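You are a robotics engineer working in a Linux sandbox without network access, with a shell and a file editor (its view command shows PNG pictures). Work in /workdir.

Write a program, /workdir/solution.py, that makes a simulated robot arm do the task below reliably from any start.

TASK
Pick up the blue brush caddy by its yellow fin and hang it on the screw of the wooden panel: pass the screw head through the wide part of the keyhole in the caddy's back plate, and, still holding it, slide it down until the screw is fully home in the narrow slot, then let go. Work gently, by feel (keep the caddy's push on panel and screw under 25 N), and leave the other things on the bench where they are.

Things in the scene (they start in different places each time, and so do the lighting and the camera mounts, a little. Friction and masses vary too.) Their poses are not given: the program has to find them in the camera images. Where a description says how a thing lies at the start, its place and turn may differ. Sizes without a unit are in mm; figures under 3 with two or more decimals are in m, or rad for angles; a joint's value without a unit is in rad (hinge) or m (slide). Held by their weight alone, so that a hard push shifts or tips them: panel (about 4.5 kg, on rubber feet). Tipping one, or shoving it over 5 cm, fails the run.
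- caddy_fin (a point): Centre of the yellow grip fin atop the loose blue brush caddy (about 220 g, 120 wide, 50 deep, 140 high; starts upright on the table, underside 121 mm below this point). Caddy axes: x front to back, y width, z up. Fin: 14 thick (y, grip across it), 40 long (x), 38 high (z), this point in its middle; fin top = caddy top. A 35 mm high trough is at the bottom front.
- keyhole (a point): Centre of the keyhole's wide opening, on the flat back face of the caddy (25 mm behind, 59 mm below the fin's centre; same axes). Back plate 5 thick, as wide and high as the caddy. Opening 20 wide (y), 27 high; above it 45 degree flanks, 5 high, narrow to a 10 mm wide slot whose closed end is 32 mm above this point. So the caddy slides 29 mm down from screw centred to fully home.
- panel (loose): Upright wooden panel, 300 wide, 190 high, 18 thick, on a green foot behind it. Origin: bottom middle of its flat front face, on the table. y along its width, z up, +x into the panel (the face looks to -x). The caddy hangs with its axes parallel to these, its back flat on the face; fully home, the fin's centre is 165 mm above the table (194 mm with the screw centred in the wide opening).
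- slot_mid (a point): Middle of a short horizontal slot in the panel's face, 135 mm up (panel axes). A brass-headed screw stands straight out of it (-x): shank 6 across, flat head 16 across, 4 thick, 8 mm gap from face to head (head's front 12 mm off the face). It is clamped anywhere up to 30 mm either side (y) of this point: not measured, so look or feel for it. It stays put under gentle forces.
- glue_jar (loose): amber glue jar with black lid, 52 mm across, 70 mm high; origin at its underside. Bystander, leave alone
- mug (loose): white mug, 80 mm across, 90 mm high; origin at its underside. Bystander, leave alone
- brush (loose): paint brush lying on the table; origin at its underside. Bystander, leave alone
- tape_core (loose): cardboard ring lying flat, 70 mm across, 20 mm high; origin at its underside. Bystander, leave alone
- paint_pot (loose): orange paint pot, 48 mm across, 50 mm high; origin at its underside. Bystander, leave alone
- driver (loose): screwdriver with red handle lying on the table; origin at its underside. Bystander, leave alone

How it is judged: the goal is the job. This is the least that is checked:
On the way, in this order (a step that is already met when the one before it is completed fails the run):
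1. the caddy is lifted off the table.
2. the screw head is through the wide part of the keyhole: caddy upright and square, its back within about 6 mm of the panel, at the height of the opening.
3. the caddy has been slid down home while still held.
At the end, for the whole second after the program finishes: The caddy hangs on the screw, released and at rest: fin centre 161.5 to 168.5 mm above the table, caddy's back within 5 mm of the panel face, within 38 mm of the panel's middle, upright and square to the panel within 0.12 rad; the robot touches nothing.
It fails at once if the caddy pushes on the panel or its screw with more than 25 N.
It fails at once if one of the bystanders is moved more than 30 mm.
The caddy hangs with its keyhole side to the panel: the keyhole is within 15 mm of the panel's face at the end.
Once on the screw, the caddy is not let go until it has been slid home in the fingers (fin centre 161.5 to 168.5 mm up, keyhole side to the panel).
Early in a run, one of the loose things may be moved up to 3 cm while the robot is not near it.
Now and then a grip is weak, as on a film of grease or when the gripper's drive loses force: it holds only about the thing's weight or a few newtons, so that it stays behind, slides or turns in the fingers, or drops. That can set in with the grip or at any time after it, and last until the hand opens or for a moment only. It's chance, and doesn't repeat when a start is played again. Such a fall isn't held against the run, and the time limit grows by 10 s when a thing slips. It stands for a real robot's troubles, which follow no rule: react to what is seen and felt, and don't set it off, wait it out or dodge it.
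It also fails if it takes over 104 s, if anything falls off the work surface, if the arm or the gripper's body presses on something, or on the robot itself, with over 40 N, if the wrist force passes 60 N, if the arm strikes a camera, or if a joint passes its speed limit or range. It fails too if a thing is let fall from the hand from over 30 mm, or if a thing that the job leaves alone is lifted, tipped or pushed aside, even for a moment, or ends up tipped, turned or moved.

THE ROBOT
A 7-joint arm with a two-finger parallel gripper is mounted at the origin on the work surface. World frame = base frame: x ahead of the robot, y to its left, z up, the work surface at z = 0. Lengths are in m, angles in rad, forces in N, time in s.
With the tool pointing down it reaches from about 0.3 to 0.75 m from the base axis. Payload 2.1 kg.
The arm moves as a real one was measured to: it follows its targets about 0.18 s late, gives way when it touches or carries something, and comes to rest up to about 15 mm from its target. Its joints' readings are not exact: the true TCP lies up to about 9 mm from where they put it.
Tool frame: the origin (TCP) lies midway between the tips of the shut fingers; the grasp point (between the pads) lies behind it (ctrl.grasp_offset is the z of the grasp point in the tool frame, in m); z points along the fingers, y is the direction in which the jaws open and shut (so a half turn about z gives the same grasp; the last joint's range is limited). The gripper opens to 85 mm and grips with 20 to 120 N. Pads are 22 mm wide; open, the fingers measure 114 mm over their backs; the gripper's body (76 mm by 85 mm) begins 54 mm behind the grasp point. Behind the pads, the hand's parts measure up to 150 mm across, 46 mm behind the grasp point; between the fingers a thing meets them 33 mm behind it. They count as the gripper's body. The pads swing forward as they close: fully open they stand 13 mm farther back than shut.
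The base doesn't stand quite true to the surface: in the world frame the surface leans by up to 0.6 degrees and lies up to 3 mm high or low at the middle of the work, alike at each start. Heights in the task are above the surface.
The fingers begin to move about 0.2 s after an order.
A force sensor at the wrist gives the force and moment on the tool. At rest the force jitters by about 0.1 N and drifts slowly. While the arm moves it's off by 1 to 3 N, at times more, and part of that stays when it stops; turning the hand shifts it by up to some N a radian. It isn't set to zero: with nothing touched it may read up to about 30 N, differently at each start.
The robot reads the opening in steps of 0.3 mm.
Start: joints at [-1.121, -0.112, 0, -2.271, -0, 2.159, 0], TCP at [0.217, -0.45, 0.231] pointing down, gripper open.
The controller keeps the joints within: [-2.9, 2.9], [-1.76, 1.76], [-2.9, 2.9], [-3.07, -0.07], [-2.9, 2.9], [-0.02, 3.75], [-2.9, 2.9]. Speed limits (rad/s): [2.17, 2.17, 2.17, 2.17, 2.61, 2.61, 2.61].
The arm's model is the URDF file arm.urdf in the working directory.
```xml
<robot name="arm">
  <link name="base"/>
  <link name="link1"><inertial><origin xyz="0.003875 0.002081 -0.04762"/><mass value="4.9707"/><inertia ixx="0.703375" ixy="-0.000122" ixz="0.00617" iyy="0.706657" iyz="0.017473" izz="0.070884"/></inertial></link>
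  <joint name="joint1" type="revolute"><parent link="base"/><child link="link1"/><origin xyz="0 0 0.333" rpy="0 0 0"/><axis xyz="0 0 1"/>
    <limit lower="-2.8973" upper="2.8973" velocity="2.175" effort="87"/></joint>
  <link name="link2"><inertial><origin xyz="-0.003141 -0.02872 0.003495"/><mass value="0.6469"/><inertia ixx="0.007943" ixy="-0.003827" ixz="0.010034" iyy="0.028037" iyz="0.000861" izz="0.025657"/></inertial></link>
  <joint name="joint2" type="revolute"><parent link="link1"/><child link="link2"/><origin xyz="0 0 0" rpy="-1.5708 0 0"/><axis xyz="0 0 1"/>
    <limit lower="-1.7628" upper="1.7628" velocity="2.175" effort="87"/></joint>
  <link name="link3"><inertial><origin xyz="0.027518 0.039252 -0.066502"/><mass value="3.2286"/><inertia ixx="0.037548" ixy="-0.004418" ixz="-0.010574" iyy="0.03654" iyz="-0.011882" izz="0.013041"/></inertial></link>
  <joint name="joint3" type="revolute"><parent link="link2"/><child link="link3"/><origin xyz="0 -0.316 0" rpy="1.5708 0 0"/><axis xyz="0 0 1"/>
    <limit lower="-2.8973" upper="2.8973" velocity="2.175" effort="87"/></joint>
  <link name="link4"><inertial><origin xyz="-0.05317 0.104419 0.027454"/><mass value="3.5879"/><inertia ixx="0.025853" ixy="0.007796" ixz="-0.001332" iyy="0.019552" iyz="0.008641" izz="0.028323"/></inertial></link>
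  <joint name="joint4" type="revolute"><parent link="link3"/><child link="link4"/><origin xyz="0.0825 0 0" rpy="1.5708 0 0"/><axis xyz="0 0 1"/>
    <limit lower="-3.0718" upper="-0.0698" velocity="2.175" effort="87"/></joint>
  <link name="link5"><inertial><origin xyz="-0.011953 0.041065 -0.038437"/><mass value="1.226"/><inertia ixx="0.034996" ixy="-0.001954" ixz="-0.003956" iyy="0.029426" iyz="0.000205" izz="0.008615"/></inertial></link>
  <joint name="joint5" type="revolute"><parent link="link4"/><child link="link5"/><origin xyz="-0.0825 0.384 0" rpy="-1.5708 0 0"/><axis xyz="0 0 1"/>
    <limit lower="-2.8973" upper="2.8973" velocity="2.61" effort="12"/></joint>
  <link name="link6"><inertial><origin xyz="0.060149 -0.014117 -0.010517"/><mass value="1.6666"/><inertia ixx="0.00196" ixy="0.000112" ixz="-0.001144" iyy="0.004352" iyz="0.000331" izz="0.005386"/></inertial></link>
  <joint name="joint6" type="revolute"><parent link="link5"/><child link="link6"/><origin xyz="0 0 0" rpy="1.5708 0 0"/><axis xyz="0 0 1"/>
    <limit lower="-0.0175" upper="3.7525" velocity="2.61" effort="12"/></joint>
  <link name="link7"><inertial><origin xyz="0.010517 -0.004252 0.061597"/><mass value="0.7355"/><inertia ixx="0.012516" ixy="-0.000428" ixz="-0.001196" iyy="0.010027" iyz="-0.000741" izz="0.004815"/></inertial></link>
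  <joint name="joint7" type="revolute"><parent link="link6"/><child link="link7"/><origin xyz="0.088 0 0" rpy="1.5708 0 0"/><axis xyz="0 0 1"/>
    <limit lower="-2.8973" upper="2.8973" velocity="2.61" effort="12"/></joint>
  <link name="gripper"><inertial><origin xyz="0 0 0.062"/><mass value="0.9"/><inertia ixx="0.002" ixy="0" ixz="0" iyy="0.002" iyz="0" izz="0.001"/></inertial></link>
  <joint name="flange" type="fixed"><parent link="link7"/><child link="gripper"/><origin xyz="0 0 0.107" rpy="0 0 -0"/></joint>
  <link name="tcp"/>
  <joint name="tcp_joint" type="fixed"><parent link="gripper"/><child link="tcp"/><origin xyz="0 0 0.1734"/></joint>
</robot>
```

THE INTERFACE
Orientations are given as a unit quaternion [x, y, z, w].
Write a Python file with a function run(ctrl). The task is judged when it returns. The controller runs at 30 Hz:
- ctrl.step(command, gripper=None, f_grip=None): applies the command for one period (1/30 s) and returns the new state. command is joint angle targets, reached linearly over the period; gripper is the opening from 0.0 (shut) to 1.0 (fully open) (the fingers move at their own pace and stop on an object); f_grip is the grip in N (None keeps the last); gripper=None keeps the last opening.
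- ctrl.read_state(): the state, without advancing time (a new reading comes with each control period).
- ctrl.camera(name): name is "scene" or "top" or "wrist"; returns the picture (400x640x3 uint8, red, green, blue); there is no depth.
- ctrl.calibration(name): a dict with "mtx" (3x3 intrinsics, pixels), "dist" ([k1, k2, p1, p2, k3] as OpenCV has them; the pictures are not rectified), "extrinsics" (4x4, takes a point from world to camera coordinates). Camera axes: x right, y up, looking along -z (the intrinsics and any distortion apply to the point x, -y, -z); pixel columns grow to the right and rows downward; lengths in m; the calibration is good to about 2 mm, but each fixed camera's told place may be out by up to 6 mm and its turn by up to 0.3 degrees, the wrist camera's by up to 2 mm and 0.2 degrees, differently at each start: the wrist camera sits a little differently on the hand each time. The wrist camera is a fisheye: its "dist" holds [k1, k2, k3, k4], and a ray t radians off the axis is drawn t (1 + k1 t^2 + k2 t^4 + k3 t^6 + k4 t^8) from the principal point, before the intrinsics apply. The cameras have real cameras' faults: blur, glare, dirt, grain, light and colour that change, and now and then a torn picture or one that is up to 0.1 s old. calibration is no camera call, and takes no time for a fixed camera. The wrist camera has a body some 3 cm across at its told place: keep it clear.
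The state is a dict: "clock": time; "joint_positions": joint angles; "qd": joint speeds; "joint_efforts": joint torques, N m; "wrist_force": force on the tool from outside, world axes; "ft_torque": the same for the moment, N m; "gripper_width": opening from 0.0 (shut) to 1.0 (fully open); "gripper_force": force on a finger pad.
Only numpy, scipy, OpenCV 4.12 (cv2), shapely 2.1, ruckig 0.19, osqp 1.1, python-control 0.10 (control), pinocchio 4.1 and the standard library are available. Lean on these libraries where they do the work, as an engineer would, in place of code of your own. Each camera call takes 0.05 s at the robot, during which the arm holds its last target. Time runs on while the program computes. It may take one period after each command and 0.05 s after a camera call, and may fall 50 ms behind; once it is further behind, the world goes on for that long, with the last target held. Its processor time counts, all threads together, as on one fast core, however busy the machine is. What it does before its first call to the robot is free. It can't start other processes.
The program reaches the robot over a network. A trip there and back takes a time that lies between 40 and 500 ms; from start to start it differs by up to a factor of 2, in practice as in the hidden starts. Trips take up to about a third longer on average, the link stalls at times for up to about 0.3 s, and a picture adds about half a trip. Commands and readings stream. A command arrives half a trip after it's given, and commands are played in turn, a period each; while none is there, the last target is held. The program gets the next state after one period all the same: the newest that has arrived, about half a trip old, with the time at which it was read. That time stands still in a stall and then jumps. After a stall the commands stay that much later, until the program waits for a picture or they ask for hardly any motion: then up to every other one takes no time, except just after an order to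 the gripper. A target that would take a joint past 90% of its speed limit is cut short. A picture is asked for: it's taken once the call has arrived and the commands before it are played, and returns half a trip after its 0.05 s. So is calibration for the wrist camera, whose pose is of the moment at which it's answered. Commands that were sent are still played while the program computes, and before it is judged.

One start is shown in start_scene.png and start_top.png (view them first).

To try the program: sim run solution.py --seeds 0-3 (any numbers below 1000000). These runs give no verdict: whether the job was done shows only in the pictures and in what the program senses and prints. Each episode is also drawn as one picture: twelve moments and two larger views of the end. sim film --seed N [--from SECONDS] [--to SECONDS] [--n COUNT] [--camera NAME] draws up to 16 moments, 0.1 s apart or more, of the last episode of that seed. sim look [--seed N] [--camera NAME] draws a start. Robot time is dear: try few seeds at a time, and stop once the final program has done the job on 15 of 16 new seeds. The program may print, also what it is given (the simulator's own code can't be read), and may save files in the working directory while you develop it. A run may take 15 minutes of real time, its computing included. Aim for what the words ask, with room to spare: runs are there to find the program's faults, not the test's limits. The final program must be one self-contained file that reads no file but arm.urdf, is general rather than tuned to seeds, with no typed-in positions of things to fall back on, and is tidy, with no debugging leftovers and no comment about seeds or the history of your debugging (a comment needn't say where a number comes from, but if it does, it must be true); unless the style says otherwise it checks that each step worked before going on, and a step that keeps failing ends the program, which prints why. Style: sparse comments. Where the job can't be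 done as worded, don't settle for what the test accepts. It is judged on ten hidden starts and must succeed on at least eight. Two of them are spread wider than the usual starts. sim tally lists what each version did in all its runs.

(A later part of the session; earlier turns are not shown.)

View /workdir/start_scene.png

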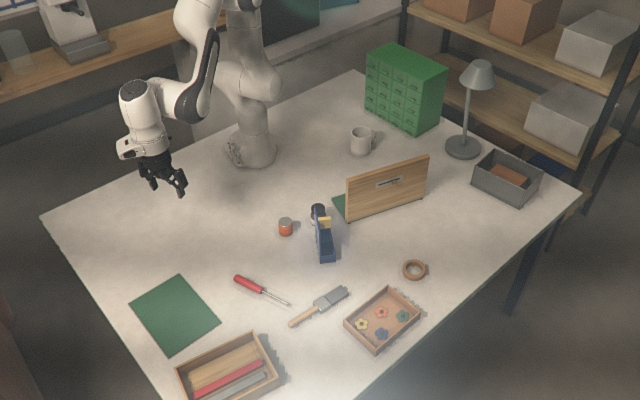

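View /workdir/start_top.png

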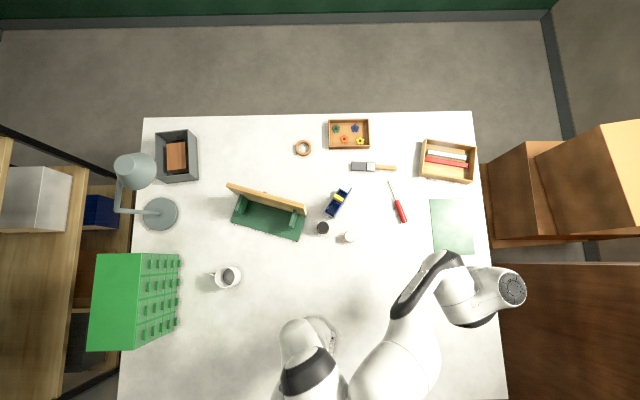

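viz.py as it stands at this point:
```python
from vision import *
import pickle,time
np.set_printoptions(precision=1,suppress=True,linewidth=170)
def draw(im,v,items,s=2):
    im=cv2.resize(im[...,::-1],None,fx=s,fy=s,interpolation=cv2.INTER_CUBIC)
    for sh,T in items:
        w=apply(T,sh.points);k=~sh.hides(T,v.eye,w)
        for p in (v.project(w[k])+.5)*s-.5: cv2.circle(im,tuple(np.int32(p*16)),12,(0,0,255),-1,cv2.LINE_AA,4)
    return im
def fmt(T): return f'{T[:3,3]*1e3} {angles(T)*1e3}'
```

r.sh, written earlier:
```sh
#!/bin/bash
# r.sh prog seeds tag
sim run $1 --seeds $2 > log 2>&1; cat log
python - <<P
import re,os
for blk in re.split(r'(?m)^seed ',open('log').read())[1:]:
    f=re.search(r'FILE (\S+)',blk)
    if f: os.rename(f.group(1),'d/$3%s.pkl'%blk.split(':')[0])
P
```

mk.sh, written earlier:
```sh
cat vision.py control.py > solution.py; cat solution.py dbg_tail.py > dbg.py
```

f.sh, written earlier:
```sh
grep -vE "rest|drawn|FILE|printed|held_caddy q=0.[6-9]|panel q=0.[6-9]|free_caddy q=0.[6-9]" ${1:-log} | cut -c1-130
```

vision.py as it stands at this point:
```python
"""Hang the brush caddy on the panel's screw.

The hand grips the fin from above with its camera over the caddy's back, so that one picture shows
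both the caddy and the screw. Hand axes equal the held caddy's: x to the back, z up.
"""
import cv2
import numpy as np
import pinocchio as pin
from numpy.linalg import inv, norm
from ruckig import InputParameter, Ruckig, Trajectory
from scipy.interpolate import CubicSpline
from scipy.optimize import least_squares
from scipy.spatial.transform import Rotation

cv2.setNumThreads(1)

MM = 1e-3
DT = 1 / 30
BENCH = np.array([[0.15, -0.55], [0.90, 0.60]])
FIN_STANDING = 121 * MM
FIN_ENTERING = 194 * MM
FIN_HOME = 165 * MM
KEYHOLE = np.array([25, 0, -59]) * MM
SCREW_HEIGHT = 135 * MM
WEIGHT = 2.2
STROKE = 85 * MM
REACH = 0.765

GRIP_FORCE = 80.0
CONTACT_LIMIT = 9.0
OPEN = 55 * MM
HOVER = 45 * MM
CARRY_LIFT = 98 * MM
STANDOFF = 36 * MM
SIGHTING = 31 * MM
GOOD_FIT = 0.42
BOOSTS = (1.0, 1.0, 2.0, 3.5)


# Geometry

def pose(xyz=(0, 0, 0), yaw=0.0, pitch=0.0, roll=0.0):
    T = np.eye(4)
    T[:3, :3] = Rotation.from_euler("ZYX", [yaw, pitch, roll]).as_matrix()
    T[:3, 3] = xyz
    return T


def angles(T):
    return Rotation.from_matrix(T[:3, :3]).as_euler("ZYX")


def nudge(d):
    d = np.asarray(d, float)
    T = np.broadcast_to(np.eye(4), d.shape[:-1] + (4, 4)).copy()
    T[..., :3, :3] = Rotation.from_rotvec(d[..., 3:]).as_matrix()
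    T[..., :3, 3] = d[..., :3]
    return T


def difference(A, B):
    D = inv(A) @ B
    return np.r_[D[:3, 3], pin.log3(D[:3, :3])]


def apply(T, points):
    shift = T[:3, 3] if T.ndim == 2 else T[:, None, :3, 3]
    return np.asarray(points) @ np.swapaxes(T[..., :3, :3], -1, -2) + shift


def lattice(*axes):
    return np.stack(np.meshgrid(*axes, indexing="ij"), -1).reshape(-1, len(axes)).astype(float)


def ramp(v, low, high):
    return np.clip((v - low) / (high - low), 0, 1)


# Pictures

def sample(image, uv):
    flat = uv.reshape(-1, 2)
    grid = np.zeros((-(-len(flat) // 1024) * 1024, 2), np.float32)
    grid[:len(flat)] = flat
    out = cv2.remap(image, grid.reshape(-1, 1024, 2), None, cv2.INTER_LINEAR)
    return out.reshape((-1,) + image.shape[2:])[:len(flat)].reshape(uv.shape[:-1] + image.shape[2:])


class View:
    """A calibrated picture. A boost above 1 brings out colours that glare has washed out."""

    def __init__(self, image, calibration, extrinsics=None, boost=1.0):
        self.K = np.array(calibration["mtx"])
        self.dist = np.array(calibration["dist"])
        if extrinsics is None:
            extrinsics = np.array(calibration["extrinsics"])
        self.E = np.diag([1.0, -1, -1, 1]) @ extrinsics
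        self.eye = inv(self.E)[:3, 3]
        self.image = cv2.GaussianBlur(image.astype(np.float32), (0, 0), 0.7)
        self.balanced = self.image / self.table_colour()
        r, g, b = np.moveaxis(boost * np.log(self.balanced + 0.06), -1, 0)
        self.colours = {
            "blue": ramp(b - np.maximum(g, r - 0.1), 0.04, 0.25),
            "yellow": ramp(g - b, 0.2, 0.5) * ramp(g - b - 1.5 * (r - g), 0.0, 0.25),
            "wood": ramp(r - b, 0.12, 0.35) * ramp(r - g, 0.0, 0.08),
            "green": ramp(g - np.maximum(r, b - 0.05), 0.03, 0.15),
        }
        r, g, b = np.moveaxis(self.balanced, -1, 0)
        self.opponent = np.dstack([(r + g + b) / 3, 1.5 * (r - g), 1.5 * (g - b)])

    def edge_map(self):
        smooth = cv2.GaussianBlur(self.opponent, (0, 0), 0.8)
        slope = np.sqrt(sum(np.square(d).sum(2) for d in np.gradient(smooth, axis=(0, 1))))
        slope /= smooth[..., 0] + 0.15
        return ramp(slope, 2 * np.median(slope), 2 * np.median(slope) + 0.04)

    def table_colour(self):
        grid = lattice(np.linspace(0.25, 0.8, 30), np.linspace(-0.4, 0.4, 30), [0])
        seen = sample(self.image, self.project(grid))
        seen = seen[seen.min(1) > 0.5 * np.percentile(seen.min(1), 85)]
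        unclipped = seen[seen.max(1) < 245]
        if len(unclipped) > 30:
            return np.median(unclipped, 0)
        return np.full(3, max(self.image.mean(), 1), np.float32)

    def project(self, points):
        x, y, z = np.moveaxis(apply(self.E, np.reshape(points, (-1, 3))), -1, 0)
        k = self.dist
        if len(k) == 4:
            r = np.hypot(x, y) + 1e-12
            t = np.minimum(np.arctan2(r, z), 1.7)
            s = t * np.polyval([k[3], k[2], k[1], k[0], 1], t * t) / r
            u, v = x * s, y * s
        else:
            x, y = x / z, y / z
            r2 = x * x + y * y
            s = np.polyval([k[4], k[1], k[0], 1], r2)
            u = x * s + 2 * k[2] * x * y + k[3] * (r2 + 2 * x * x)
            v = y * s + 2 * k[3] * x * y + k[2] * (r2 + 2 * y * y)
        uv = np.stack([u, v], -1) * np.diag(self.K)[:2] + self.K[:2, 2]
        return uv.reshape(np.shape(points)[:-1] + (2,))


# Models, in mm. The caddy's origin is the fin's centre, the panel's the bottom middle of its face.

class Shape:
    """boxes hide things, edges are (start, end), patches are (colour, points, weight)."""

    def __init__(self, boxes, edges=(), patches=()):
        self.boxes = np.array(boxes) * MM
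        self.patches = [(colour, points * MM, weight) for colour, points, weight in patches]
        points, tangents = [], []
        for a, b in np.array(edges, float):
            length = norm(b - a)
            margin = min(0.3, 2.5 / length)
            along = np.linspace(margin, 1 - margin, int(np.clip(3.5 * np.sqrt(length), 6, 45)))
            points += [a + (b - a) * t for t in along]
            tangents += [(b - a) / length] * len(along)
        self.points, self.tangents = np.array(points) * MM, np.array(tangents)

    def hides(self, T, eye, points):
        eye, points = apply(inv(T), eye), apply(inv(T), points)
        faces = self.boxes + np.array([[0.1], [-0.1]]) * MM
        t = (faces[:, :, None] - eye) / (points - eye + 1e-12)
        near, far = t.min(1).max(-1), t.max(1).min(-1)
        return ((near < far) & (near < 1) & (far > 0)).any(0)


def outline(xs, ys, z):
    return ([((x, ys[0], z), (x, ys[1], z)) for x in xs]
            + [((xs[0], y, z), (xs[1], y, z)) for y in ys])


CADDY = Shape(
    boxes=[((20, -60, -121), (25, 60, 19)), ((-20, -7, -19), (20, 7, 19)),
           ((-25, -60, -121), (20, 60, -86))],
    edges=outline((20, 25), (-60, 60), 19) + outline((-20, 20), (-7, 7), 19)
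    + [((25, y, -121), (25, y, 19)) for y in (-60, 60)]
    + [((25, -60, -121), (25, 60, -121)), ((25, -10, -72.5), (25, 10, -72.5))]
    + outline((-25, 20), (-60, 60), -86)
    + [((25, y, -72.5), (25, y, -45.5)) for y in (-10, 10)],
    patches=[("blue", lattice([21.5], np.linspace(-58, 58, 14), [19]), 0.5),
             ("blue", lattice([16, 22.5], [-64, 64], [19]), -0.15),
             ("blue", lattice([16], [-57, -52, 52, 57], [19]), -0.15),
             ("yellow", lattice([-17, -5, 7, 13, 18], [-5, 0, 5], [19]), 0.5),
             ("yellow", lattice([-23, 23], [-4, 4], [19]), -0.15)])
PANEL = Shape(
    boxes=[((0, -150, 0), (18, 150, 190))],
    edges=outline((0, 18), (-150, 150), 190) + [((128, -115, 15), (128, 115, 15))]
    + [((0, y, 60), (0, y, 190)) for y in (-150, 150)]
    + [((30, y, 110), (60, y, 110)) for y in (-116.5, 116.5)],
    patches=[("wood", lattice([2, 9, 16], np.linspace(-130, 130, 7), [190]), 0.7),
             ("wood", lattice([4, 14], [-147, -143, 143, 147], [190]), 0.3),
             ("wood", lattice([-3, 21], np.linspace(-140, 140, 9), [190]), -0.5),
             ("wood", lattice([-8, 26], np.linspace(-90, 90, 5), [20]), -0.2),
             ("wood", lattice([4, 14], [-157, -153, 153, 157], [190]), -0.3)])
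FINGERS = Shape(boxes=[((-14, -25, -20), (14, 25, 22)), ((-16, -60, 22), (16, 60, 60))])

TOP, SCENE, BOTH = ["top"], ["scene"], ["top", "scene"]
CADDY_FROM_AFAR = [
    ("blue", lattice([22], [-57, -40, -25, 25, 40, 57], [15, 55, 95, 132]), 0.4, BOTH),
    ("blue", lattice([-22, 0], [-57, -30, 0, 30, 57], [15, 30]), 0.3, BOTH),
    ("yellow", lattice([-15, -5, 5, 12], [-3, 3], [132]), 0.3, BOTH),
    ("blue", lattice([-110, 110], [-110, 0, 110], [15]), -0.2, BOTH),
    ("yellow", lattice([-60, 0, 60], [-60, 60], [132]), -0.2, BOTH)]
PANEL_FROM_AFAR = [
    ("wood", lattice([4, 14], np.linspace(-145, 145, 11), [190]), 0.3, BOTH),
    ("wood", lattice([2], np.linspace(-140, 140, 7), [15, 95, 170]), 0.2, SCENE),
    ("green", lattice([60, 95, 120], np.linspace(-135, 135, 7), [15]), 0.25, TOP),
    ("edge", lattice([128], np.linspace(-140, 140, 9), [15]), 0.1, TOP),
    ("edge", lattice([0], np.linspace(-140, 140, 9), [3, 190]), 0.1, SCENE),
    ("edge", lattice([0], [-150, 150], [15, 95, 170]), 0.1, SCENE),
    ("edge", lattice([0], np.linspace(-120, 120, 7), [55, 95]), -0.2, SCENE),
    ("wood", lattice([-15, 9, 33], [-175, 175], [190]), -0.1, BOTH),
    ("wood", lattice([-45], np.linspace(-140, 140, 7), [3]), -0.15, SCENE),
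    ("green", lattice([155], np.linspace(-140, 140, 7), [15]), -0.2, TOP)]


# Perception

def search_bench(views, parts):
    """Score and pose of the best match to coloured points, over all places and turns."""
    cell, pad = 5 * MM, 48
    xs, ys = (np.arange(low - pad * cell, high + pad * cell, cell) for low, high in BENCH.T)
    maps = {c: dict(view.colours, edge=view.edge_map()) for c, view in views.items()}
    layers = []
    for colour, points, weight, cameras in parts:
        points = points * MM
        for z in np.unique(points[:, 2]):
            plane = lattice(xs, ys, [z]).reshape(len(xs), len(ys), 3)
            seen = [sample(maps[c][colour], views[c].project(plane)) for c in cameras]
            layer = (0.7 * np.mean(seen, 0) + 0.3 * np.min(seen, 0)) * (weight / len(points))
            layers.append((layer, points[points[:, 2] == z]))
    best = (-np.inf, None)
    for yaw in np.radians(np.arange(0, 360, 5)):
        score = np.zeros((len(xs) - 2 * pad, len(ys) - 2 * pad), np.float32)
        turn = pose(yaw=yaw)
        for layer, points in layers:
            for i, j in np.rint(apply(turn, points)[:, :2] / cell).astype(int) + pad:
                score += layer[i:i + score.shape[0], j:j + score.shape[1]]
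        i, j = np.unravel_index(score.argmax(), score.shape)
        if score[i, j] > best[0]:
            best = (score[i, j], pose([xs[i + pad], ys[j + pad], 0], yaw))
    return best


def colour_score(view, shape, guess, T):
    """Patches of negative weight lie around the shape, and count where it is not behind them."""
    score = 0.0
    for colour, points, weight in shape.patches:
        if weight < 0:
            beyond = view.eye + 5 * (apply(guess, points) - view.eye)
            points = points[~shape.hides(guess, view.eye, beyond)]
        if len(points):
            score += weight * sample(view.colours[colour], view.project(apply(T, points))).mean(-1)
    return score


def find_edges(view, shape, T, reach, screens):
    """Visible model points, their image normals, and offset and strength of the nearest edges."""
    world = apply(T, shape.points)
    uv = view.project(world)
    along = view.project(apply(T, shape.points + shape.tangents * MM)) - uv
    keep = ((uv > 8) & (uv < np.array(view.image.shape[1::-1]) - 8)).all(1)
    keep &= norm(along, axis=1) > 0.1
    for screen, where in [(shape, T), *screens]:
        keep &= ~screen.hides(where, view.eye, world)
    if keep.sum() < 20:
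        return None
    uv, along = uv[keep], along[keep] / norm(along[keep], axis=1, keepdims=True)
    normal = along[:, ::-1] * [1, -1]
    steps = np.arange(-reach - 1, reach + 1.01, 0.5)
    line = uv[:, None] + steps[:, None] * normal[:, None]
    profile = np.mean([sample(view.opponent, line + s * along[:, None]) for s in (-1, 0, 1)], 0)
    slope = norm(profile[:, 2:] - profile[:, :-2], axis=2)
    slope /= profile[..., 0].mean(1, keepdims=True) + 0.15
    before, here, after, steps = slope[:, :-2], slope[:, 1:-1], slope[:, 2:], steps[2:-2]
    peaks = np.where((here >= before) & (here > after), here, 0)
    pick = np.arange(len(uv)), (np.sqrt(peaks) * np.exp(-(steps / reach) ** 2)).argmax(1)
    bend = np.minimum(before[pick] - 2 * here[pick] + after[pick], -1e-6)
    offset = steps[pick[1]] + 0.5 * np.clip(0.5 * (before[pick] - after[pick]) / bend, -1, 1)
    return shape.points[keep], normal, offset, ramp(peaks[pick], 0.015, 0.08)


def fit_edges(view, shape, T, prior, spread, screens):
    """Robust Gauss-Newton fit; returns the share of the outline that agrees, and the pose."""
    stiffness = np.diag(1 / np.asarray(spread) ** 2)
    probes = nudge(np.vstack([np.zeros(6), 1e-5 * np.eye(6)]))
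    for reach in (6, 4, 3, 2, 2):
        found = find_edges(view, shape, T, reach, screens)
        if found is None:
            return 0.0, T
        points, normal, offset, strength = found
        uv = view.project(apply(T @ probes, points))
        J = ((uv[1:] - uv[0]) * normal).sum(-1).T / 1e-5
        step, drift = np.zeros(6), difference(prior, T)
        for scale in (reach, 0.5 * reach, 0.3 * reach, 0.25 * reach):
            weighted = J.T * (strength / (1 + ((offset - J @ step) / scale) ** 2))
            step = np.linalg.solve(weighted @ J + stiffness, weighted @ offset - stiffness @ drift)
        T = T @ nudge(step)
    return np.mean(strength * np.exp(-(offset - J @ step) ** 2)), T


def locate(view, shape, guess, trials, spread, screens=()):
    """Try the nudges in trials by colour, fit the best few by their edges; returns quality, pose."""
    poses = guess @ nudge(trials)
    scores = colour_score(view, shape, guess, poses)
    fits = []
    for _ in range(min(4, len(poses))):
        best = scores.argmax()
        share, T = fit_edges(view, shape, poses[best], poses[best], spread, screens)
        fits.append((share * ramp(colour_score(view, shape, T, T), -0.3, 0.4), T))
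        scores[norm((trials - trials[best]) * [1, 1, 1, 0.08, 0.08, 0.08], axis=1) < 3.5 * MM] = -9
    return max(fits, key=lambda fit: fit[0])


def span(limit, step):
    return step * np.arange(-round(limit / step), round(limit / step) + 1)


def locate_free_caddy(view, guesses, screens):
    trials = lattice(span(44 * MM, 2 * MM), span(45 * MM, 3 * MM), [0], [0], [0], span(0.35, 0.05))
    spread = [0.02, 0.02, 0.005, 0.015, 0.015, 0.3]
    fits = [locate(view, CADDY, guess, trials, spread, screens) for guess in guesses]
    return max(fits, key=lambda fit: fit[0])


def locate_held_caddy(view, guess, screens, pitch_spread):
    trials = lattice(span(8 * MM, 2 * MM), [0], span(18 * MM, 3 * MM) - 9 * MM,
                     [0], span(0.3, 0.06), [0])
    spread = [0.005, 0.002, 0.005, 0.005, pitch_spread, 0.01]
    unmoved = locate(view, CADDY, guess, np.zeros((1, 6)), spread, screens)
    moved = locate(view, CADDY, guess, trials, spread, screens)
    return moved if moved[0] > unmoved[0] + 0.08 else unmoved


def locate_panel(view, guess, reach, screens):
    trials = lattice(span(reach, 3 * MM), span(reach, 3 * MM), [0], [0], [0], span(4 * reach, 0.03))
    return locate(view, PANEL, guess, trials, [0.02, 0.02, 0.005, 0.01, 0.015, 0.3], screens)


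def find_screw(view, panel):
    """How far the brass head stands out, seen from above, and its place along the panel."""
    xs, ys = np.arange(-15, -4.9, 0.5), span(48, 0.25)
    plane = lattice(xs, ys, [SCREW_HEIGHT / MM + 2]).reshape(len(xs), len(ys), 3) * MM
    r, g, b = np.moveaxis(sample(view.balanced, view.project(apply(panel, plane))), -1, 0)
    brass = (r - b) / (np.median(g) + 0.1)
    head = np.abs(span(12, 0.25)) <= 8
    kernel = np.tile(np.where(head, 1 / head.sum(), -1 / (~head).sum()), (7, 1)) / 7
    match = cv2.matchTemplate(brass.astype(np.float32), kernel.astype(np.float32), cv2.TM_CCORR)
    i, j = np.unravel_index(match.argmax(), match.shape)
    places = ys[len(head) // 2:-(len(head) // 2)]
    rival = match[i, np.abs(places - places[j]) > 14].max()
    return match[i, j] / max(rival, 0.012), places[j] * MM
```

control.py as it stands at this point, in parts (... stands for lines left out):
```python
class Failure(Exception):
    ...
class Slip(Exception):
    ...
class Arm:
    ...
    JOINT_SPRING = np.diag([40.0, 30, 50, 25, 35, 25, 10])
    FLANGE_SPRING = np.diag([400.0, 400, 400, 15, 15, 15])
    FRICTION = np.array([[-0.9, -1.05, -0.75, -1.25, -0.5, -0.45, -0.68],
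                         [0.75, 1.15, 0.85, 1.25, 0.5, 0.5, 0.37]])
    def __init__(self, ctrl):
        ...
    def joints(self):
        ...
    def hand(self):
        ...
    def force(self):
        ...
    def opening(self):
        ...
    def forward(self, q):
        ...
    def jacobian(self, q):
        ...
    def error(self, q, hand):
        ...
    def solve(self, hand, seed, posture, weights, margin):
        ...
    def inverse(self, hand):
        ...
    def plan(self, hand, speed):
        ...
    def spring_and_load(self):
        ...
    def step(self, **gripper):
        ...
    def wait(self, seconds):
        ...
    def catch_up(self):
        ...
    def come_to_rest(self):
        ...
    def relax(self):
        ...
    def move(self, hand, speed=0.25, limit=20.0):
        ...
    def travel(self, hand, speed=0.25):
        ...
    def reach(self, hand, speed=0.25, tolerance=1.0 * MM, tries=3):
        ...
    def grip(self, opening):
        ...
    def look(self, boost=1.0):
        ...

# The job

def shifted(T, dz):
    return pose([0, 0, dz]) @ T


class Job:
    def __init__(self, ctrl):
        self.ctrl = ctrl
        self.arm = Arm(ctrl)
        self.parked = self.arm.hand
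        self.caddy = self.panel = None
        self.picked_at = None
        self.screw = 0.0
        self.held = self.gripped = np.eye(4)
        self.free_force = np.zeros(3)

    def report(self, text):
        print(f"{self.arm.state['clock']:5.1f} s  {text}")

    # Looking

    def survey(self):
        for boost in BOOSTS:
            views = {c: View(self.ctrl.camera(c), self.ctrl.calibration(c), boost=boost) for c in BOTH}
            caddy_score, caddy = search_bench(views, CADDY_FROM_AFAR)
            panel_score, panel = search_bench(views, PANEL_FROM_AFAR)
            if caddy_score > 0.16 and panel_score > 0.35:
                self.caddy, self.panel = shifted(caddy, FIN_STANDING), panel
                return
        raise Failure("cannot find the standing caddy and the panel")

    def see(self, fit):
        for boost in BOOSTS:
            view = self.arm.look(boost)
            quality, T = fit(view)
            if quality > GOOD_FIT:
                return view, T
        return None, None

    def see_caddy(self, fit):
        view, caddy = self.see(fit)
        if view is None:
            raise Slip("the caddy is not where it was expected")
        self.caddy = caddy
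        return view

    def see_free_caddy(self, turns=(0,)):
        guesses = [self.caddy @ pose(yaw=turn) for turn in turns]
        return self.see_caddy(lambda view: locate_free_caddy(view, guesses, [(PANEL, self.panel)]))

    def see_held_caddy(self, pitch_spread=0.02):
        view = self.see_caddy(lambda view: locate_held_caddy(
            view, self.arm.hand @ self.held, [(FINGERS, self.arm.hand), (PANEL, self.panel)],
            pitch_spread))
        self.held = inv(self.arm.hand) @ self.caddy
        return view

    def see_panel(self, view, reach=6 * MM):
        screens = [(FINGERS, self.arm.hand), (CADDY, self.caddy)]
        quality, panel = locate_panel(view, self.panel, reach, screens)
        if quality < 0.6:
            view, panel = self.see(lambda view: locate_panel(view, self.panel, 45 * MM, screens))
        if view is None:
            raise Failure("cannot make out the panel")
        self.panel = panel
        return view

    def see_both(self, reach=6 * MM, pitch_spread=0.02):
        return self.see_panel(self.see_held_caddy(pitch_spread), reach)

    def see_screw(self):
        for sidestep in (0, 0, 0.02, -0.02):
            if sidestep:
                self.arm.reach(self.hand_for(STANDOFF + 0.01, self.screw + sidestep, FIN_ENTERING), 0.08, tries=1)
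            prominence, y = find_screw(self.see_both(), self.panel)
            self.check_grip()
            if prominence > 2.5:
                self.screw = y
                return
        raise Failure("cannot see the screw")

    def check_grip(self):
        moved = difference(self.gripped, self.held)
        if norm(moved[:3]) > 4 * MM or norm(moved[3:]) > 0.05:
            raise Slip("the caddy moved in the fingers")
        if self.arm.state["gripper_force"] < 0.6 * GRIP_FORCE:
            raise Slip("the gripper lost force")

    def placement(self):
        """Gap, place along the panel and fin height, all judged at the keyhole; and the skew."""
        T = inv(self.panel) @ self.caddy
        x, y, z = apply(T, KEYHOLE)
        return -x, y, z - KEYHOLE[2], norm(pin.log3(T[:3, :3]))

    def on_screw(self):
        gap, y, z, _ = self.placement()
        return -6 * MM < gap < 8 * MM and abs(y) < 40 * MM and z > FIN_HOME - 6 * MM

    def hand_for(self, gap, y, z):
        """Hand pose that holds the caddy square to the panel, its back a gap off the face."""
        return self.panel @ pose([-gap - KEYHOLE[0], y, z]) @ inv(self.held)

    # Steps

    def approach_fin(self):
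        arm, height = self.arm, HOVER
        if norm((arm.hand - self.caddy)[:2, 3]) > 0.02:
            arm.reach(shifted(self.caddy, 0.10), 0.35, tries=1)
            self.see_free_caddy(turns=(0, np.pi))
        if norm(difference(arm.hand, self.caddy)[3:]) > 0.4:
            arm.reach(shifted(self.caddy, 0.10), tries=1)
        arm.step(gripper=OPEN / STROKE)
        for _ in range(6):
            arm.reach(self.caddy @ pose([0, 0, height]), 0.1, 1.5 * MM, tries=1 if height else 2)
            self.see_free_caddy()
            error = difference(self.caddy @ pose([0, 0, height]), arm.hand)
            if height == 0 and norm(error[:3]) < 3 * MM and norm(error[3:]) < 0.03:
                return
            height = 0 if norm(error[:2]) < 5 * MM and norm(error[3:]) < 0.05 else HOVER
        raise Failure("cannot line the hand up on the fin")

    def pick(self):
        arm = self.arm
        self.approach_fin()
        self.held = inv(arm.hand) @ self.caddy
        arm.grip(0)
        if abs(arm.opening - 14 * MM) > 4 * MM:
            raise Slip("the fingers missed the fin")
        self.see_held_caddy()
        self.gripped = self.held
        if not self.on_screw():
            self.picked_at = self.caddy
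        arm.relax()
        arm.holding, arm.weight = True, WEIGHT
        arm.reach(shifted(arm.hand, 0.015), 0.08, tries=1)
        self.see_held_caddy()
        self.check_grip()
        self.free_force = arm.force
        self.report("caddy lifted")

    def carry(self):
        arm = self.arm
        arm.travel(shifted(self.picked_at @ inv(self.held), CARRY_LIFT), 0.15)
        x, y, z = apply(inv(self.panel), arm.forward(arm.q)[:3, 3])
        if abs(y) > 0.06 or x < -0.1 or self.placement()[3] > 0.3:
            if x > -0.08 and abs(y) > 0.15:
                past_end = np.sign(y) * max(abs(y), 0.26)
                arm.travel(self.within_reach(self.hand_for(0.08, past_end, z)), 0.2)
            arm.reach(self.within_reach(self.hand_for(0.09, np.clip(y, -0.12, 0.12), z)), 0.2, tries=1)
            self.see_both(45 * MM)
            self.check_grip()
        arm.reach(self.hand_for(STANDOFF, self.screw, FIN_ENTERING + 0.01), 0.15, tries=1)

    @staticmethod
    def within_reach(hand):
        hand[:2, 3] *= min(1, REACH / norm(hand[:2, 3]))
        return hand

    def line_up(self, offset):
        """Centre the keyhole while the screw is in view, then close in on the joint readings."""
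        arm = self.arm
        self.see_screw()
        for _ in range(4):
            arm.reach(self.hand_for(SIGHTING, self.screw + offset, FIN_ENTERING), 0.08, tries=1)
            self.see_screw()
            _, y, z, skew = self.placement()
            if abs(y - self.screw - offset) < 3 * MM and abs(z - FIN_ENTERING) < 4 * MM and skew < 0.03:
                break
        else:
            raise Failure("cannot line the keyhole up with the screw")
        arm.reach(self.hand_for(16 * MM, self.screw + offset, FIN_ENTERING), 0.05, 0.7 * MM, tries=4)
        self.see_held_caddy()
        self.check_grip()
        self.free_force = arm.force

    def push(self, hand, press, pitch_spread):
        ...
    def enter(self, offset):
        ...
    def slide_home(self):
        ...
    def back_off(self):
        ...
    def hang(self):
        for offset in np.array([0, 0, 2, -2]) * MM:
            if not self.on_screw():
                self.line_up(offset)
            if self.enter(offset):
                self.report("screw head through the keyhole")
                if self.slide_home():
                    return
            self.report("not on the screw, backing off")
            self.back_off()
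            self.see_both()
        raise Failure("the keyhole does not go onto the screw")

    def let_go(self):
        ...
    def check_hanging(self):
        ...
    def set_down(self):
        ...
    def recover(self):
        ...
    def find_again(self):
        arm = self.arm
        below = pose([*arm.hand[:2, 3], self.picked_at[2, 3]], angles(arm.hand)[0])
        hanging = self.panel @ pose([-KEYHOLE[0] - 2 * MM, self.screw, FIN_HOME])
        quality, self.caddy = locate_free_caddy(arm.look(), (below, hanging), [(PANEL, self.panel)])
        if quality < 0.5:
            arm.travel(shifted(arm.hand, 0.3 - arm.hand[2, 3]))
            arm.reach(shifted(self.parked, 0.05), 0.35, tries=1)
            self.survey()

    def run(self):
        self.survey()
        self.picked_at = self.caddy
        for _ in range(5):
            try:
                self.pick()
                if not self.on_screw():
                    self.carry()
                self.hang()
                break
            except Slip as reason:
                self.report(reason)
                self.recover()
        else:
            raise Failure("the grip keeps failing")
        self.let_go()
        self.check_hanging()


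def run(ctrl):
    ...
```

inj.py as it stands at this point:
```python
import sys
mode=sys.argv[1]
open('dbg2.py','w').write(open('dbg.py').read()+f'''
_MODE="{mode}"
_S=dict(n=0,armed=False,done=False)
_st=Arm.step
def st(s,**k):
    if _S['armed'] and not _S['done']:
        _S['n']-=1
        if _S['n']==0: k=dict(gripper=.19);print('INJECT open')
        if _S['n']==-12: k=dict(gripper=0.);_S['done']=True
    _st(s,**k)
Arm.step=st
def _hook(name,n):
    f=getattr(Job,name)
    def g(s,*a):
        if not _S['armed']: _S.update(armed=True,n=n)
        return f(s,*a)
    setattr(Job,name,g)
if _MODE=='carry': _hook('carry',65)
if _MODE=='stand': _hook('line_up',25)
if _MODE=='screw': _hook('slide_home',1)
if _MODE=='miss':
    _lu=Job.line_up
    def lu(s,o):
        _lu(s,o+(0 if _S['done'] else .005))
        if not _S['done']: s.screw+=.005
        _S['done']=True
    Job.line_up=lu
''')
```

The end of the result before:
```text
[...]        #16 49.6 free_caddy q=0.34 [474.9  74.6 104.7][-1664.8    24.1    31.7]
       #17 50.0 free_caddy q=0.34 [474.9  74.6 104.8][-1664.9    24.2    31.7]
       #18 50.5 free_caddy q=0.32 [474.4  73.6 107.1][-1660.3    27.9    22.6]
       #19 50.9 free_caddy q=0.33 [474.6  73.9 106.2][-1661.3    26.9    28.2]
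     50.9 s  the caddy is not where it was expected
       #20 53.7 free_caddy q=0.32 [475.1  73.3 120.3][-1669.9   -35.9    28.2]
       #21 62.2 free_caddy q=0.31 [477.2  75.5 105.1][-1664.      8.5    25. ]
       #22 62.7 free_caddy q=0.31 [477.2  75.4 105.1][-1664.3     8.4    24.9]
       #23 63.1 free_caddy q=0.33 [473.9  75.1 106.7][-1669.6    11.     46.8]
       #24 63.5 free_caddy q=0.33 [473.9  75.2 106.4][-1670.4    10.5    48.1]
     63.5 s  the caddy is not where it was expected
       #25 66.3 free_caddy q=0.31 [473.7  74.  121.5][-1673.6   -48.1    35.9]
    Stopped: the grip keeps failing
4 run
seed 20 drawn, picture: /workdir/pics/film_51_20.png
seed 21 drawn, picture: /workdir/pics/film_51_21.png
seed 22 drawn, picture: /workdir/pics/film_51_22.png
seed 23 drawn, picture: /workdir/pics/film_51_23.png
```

```bash
cd /workdir; python - <<'E'
import pickle,cv2,numpy as np
o=[]
for s in range(20,24):
    R=pickle.load(open(f'd/j{s}.pkl','rb'));i=6 if s==22 else 5
    z=lambda im:cv2.resize(im,(520,400),interpolation=cv2.INTER_CUBIC)
    o.append(np.hstack([R['pics'][i]['im'],R['pics'][i+1]['im'],z(R['fixed'][3][1][140:320,240:474])])[...,::-1])
cv2.imwrite('m.png',np.vstack(o))
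E
```

View /workdir/m.png

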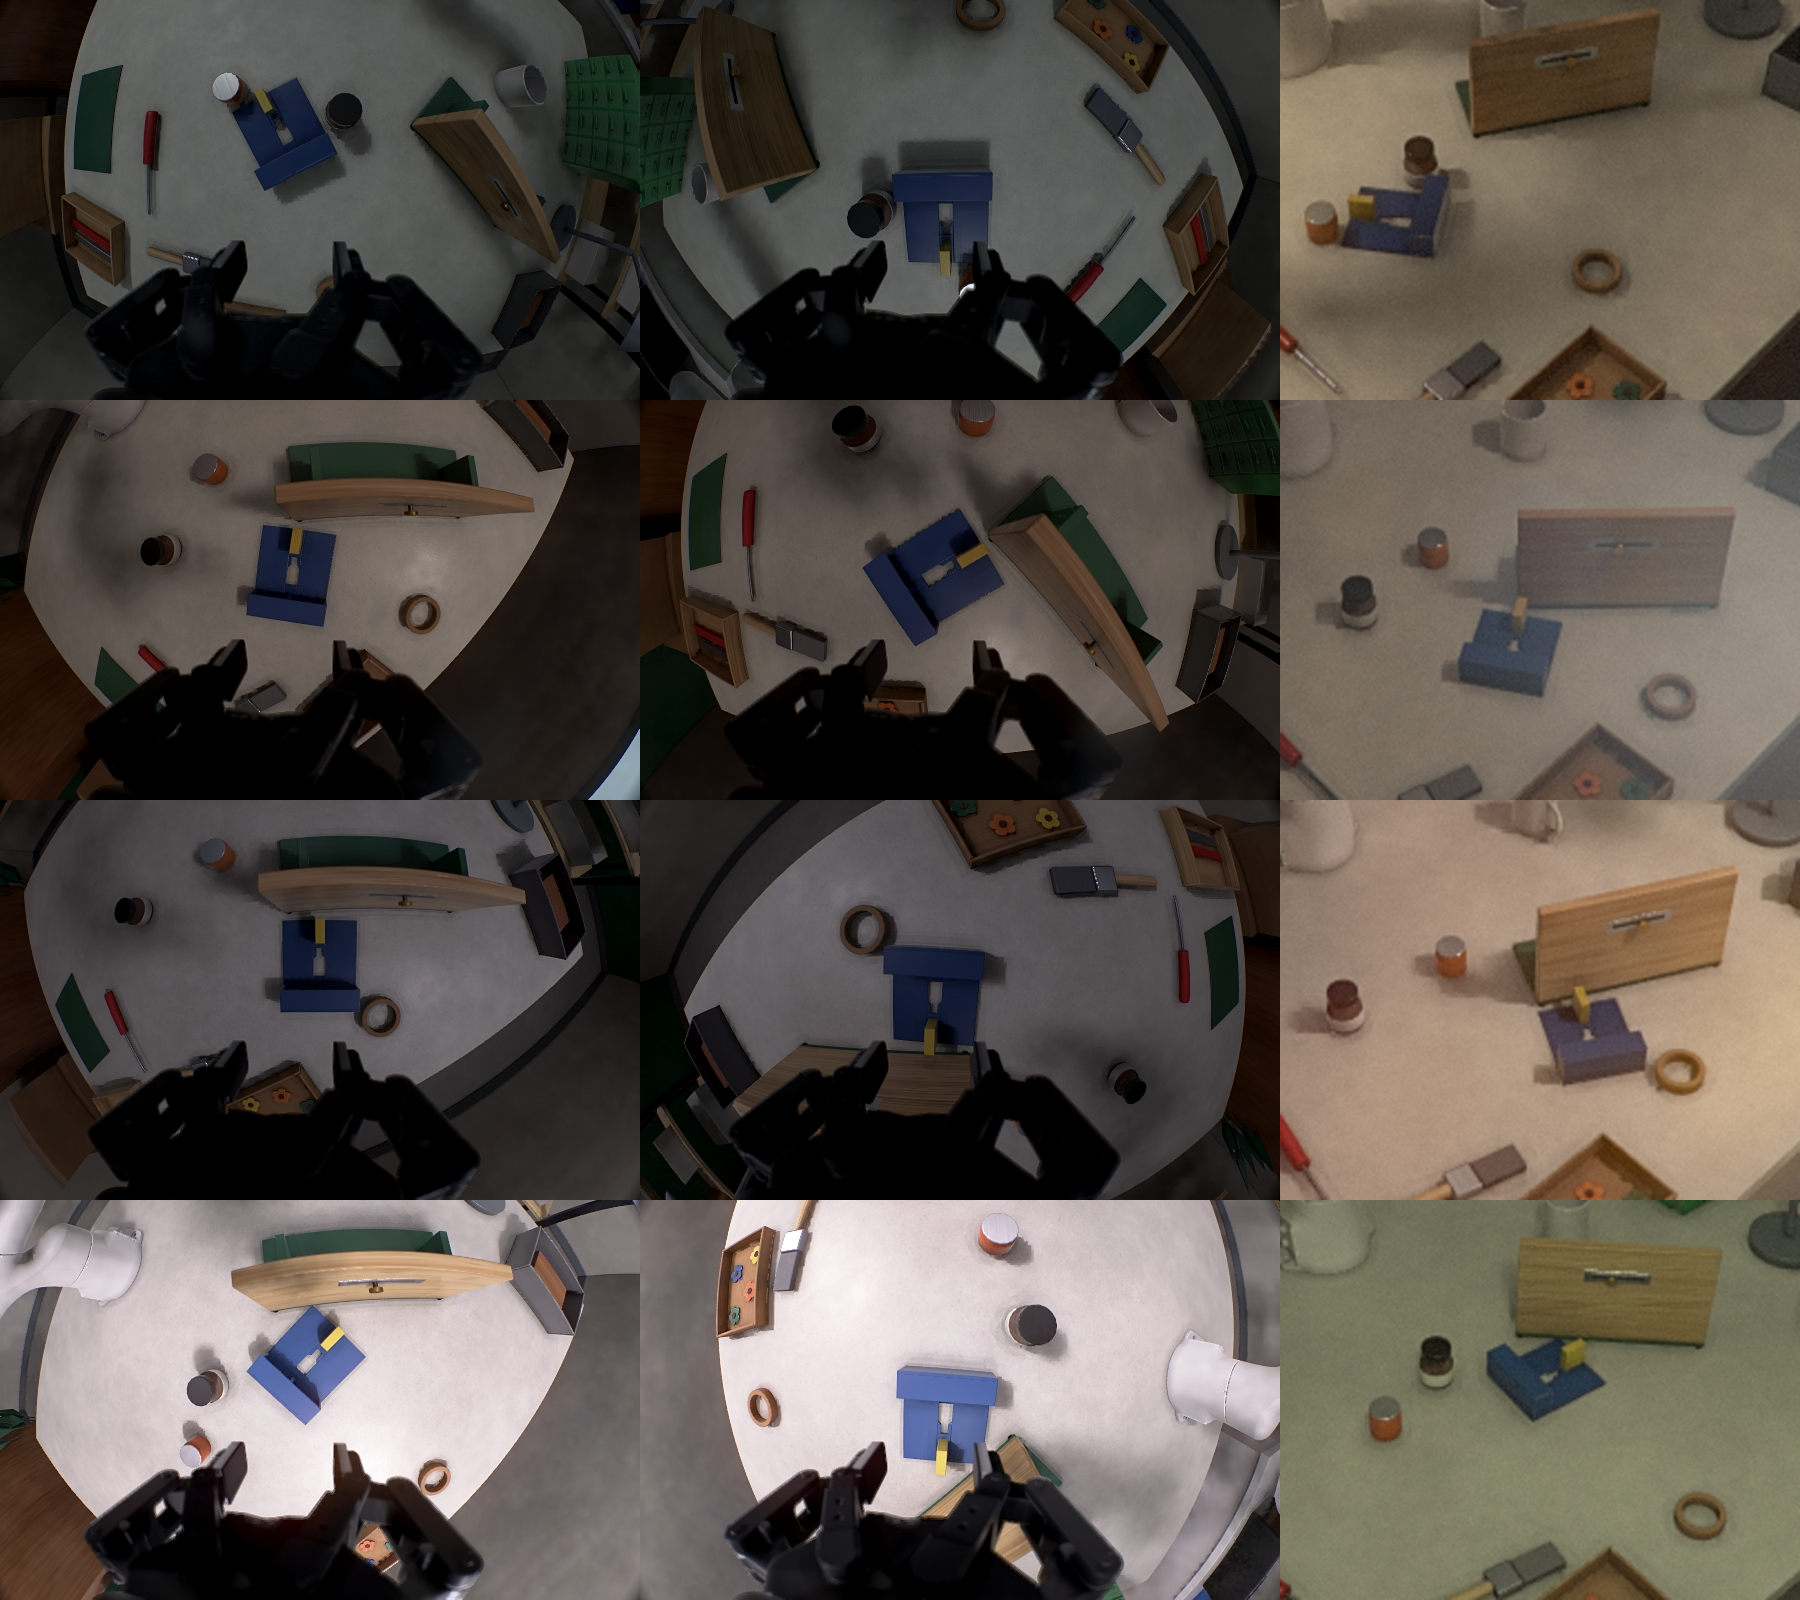

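```bash
cd /workdir; python - <<'E'
s=open('vision.py').read()
s=s.replace('PANEL_FROM_AFAR = [','''FALLEN_CADDY_FROM_AFAR = [
    ("blue", lattice([-75, -40, -10, 12], [-55, -30, 30, 55], [5]), 0.4, BOTH),
    ("blue", lattice([-115, -95], [-55, -30, 0, 30, 55], [50]), 0.3, BOTH),
    ("yellow", lattice([-12, 0, 12], [-3, 3], [40]), 0.3, BOTH)]
PANEL_FROM_AFAR = [''')
open('vision.py','w').write(s)
s=open('control.py').read()
s=s.replace('''            if caddy_score > 0.16 and panel_score > 0.35:
''','''            if after_slip and search_bench(views, FALLEN_CADDY_FROM_AFAR)[0] > caddy_score:
                raise Failure("the caddy has fallen over")
            if caddy_score > 0.16 and panel_score > 0.35:
''').replace("def survey(self):","def survey(self, after_slip=False):").replace('''tries=1)
            self.survey()''','''tries=1)
            self.survey(after_slip=True)''')
s=s.replace("find_screw(self.see_both(), self.panel)","find_screw(self.see_both(24 * MM), self.panel)")
a=s.index("    def approach_fin");b=s.index("    def pick")
s=s[:a]+'''    def near_panel(self):
        gap, y, _, skew = self.placement()
        return abs(y) < 0.08 and -0.01 < gap < 0.07 and skew < 0.5

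    def grasp(self, height):
        """Hand pose over the fin; it leans away from the panel if the caddy stands right below it."""
        grasp = self.caddy
        if self.near_panel() and not self.on_screw() and self.placement()[0] < 28 * MM:
            lean = angles(inv(self.panel) @ self.caddy)[1]
            grasp = grasp @ pose([-4 * MM, 0, 0], pitch=-0.2 - lean)
        return grasp @ pose([0, 0, height])

    def approach_fin(self):
        arm, height = self.arm, HOVER
        if norm((arm.hand - self.caddy)[:2, 3]) > 0.02:
            arm.reach(self.grasp(0.10), 0.35, tries=1)
            self.see_free_caddy(turns=(0, np.pi))
        if norm(difference(arm.hand, self.caddy)[3:]) > 0.4:
            arm.reach(self.grasp(0.10), tries=1)
        arm.step(gripper=OPEN / STROKE)
        for _ in range(6):
            arm.reach(self.grasp(height), 0.1, 1.5 * MM, tries=1 if height else 2)
            self.see_free_caddy()
            error = difference(self.grasp(height), arm.hand)
            if height == 0 and norm(error[:3]) < 3 * MM and norm(error[3:]) < 0.03:
                return
            height = 0 if norm(error[:2]) < 5 * MM and norm(error[3:]) < 0.05 else HOVER
        raise Failure("cannot line the hand up on the fin")

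'''+s[b:]
a=s.index("    def carry");b=s.index("    @staticmethod")
s=s[:a]+'''    def carry(self):
        arm = self.arm
        if not self.near_panel():
            arm.travel(shifted(self.picked_at @ inv(self.held), CARRY_LIFT), 0.15)
            x, y, z = apply(inv(self.panel), arm.forward(arm.q)[:3, 3])
            if x > -0.08 and abs(y) > 0.15:
                past_end = np.sign(y) * max(abs(y), 0.26)
                arm.travel(within_reach(self.hand_for(0.08, past_end, z)), 0.2)
            arm.reach(within_reach(self.hand_for(0.09, np.clip(y, -0.12, 0.12), z)), 0.2, tries=1)
            self.see_both(45 * MM)
            self.check_grip()
        arm.reach(self.hand_for(STANDOFF, self.screw, FIN_ENTERING + 0.01), 0.15, tries=1)

'''+s[s.index("    def line_up"):]
s=s.replace('''class Job:''','''def within_reach(hand):
    hand = hand.copy()
    hand[:2, 3] *= min(1, REACH / norm(hand[:2, 3]))
    return hand


class Job:''')
s=s.replace('''        quality, self.caddy = locate_free_caddy(arm.look(), (below, hanging), [(PANEL, self.panel)])
''','''        guesses = [below, below @ pose(pitch=0.12), below @ pose(pitch=0.24), hanging]
        quality, self.caddy = locate_free_caddy(arm.look(), guesses, [(PANEL, self.panel)])
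''').replace("        if quality < 0.5:\n","        if quality < 0.55:\n")
s=s.replace("        if not self.on_screw():\n            self.picked_at = self.caddy","        if not self.near_panel():\n            self.picked_at = self.caddy")
open('control.py','w').write(s)
s=open('inj.py').read()
s=s.replace("if _MODE=='screw'","if _MODE=='close': _hook('enter',1)\nif _MODE=='screw'").replace("if _S['n']==0: k=dict(gripper=.19)","if _S['n']==0: k=dict(gripper=.22)").replace("==-12","==-16")
open('inj.py','w').write(s)
E
sh mk.sh; python - <<'E'
from viz import *
import glob
for f in sorted(glob.glob('d/j*.pkl'))+['d/c16.pkl','d/i21.pkl','d/c12.pkl','d/c11.pkl']:
    R=pickle.load(open(f,'rb'));V={n:View(im,c) for n,im,c in (R['fixed'][2:4] or R['fixed'])}
    print(f,[round(float(search_bench(V,p)[0]),2) for p in (CADDY_FROM_AFAR,FALLEN_CADDY_FROM_AFAR)])
E
for m in close:26-27 screw:28; do python inj.py ${m%:*}; ./r.sh dbg2.py ${m#*:} k > /dev/null; echo "== $m"; sh f.sh | grep -v "^ *screw [0-9]"; grep drawn log; done
```

```text
d/j20.pkl [0.52, 0.8]
d/j21.pkl [0.56, 0.65]
d/j22.pkl [0.57, 0.71]
d/j23.pkl [0.57, 0.92]
d/c16.pkl [0.66, 0.46]
d/i21.pkl [0.48, 0.23]
d/c12.pkl [0.71, 0.29]
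d/c11.pkl [0.51, 0.36]
== close:26-27
seed 26: ran (53.69 s, 2.85 s of it while the program computed)
  peaks (forces smoothed over 0.04 s; joint_speed as a share of its limit): {'wrist_N': 3.46, 'joint_speed': 0.52}
     11.6 s  caddy lifted
          place [ 75.3 117.8 223.7  27.9] F [-3.6  0.2 -5.7] grip 78 13.1
          place [ 34.8   2.3 200.4   7.7] F [-3.3  0.1 -5.7] grip 78 13.1
          place [ 33.1  19.9 195.    4.9] F [-3.8  0.1 -5.4] grip 78 13.1
    INJECT open
     25.7 s  the caddy left the fingers
     37.7 s  caddy lifted
          place [ 33.   18.3 207.1   7.2] F [-3.5 -0.1 -5.5] grip 79 13.1
          place [ 32.2  19.8 193.7   3.6] F [-3.3  0.1 -5.3] grip 79 13.1
          place [ -0.1  19.6 193.1   1.4] F [-5.9 -0.  -5.4] grip 79 13.1
     46.6 s  screw head through the keyhole
          place [  0.1  20.2 166.1   6.1] F [-4.6  0.6 -0.6] grip 79 13.1
     49.2 s  gap 0.1 mm, fin at 166.1 mm, screw bears 5.0 N
     52.2 s  hanging: gap 0.3 mm, fin at 166.1 mm, skew 0.002 rad
seed 27: ran (59.13 s, 3.62 s of it while the program computed)
  peaks (forces smoothed over 0.04 s; joint_speed as a share of its limit): {'wrist_N': 4.88, 'joint_speed': 0.49}
     11.5 s  the caddy moved in the fingers
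     21.5 s  caddy lifted
          place [ 89.2 120.7 227.   58.3] F [ 0.8  1.8 -0.9] grip 82 12.8
          place [ 36.5   3.5 200.5   5.9] F [ 1.1  1.7 -0.8] grip 82 12.8
          place [ 33.4  27.4 194.1   2.3] F [ 0.9  1.5 -0.8] grip 82 12.8
    INJECT open
     33.5 s  the caddy left the fingers
     45.1 s  caddy lifted
          place [ 36.1  25.9 205.3   3.7] F [ 1.3  1.5 -0.6] grip 78 13.1
          place [ 31.6  26.7 193.5   1.7] F [ 1.   1.3 -0.9] grip 78 13.1
          place [  0.2  27.  192.9   3.7] F [-1.6  1.5 -1. ] grip 78 13.1
     52.5 s  screw head through the keyhole
          place [  0.3  27.7 165.6   1.6] F [-0.3  1.9  5.4] grip 79 13.1
     54.9 s  gap 0.3 mm, fin at 165.6 mm, screw bears 6.1 N
     57.6 s  hanging: gap 0.4 mm, fin at 165.2 mm, skew 0.007 rad
2 run
seed 26 drawn, picture: /workdir/pics/film_53_26.png
seed 27 drawn, picture: /workdir/pics/film_53_27.png
== screw:28
seed 28: ran (34.99 s, 2.23 s of it while the program computed)
  peaks (forces smoothed over 0.04 s; joint_speed as a share of its limit): {'wrist_N': 9.16, 'joint_speed': 0.5}
     11.0 s  caddy lifted
          place [ 80.3 115.7 225.7  38.3] F [5.6 1.6 7.3] grip 78 13.1
          place [ 36.5   2.1 201.7   3.9] F [5.7 1.9 6.9] grip 78 13.1
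          place [ 30.3 -26.9 193.8   3.4] F [5.4 2.1 7. ] grip 78 13.1
       #9 25.5 panel q=0.54 [629.8 245.9   3.1][2323.1   18.4   -0.7]
       #10 25.8 panel q=0.54 [629.8 245.9   3. ][2322.8   19.     0.3]
          place [  0.2 -27.  193.6   3.3] F [3.5 1.9 7.1] grip 78 13.1
     25.8 s  screw head through the keyhole
    INJECT open
       #11 28.1 panel q=0.57 [629.9 245.8   3.1][2322.5   18.5   -0.7]
       #12 28.4 panel q=0.53 [629.8 245.9   3. ][2323.1   17.8   -1.2]
          place [ -1.5 -29.1 167.2  61.9] F [5.6 1.6 8.1] grip 80 12.0
     28.4 s  gap -1.5 mm, fin at 167.2 mm, screw bears 0.8 N
       #13 29.9 panel q=0.55 [629.8 246.3   3.3][2323.4   18.3   -0.6]
          place [  0.  -28.8 166.5   8.4] F [ 3.6  1.4 11.6] grip 80 12.0
     30.2 s  gap 0.0 mm, fin at 166.5 mm, screw bears 4.3 N
       #15 33.2 free_caddy q=0.59 [667.5 246.7 170. ][2324.4    5.1   -1. ]
       #15 33.2 panel q=0.57 [630.1 244.7   2.5][2325.8   11.     8.1]
       #16 33.5 panel q=0.55 [630.3 244.8   2.7][2324.5   10.     5.5]
     33.5 s  hanging: gap 0.4 mm, fin at 167.4 mm, skew 0.008 rad
1 run
seed 28 drawn, picture: /workdir/pics/film_54_28.png
```

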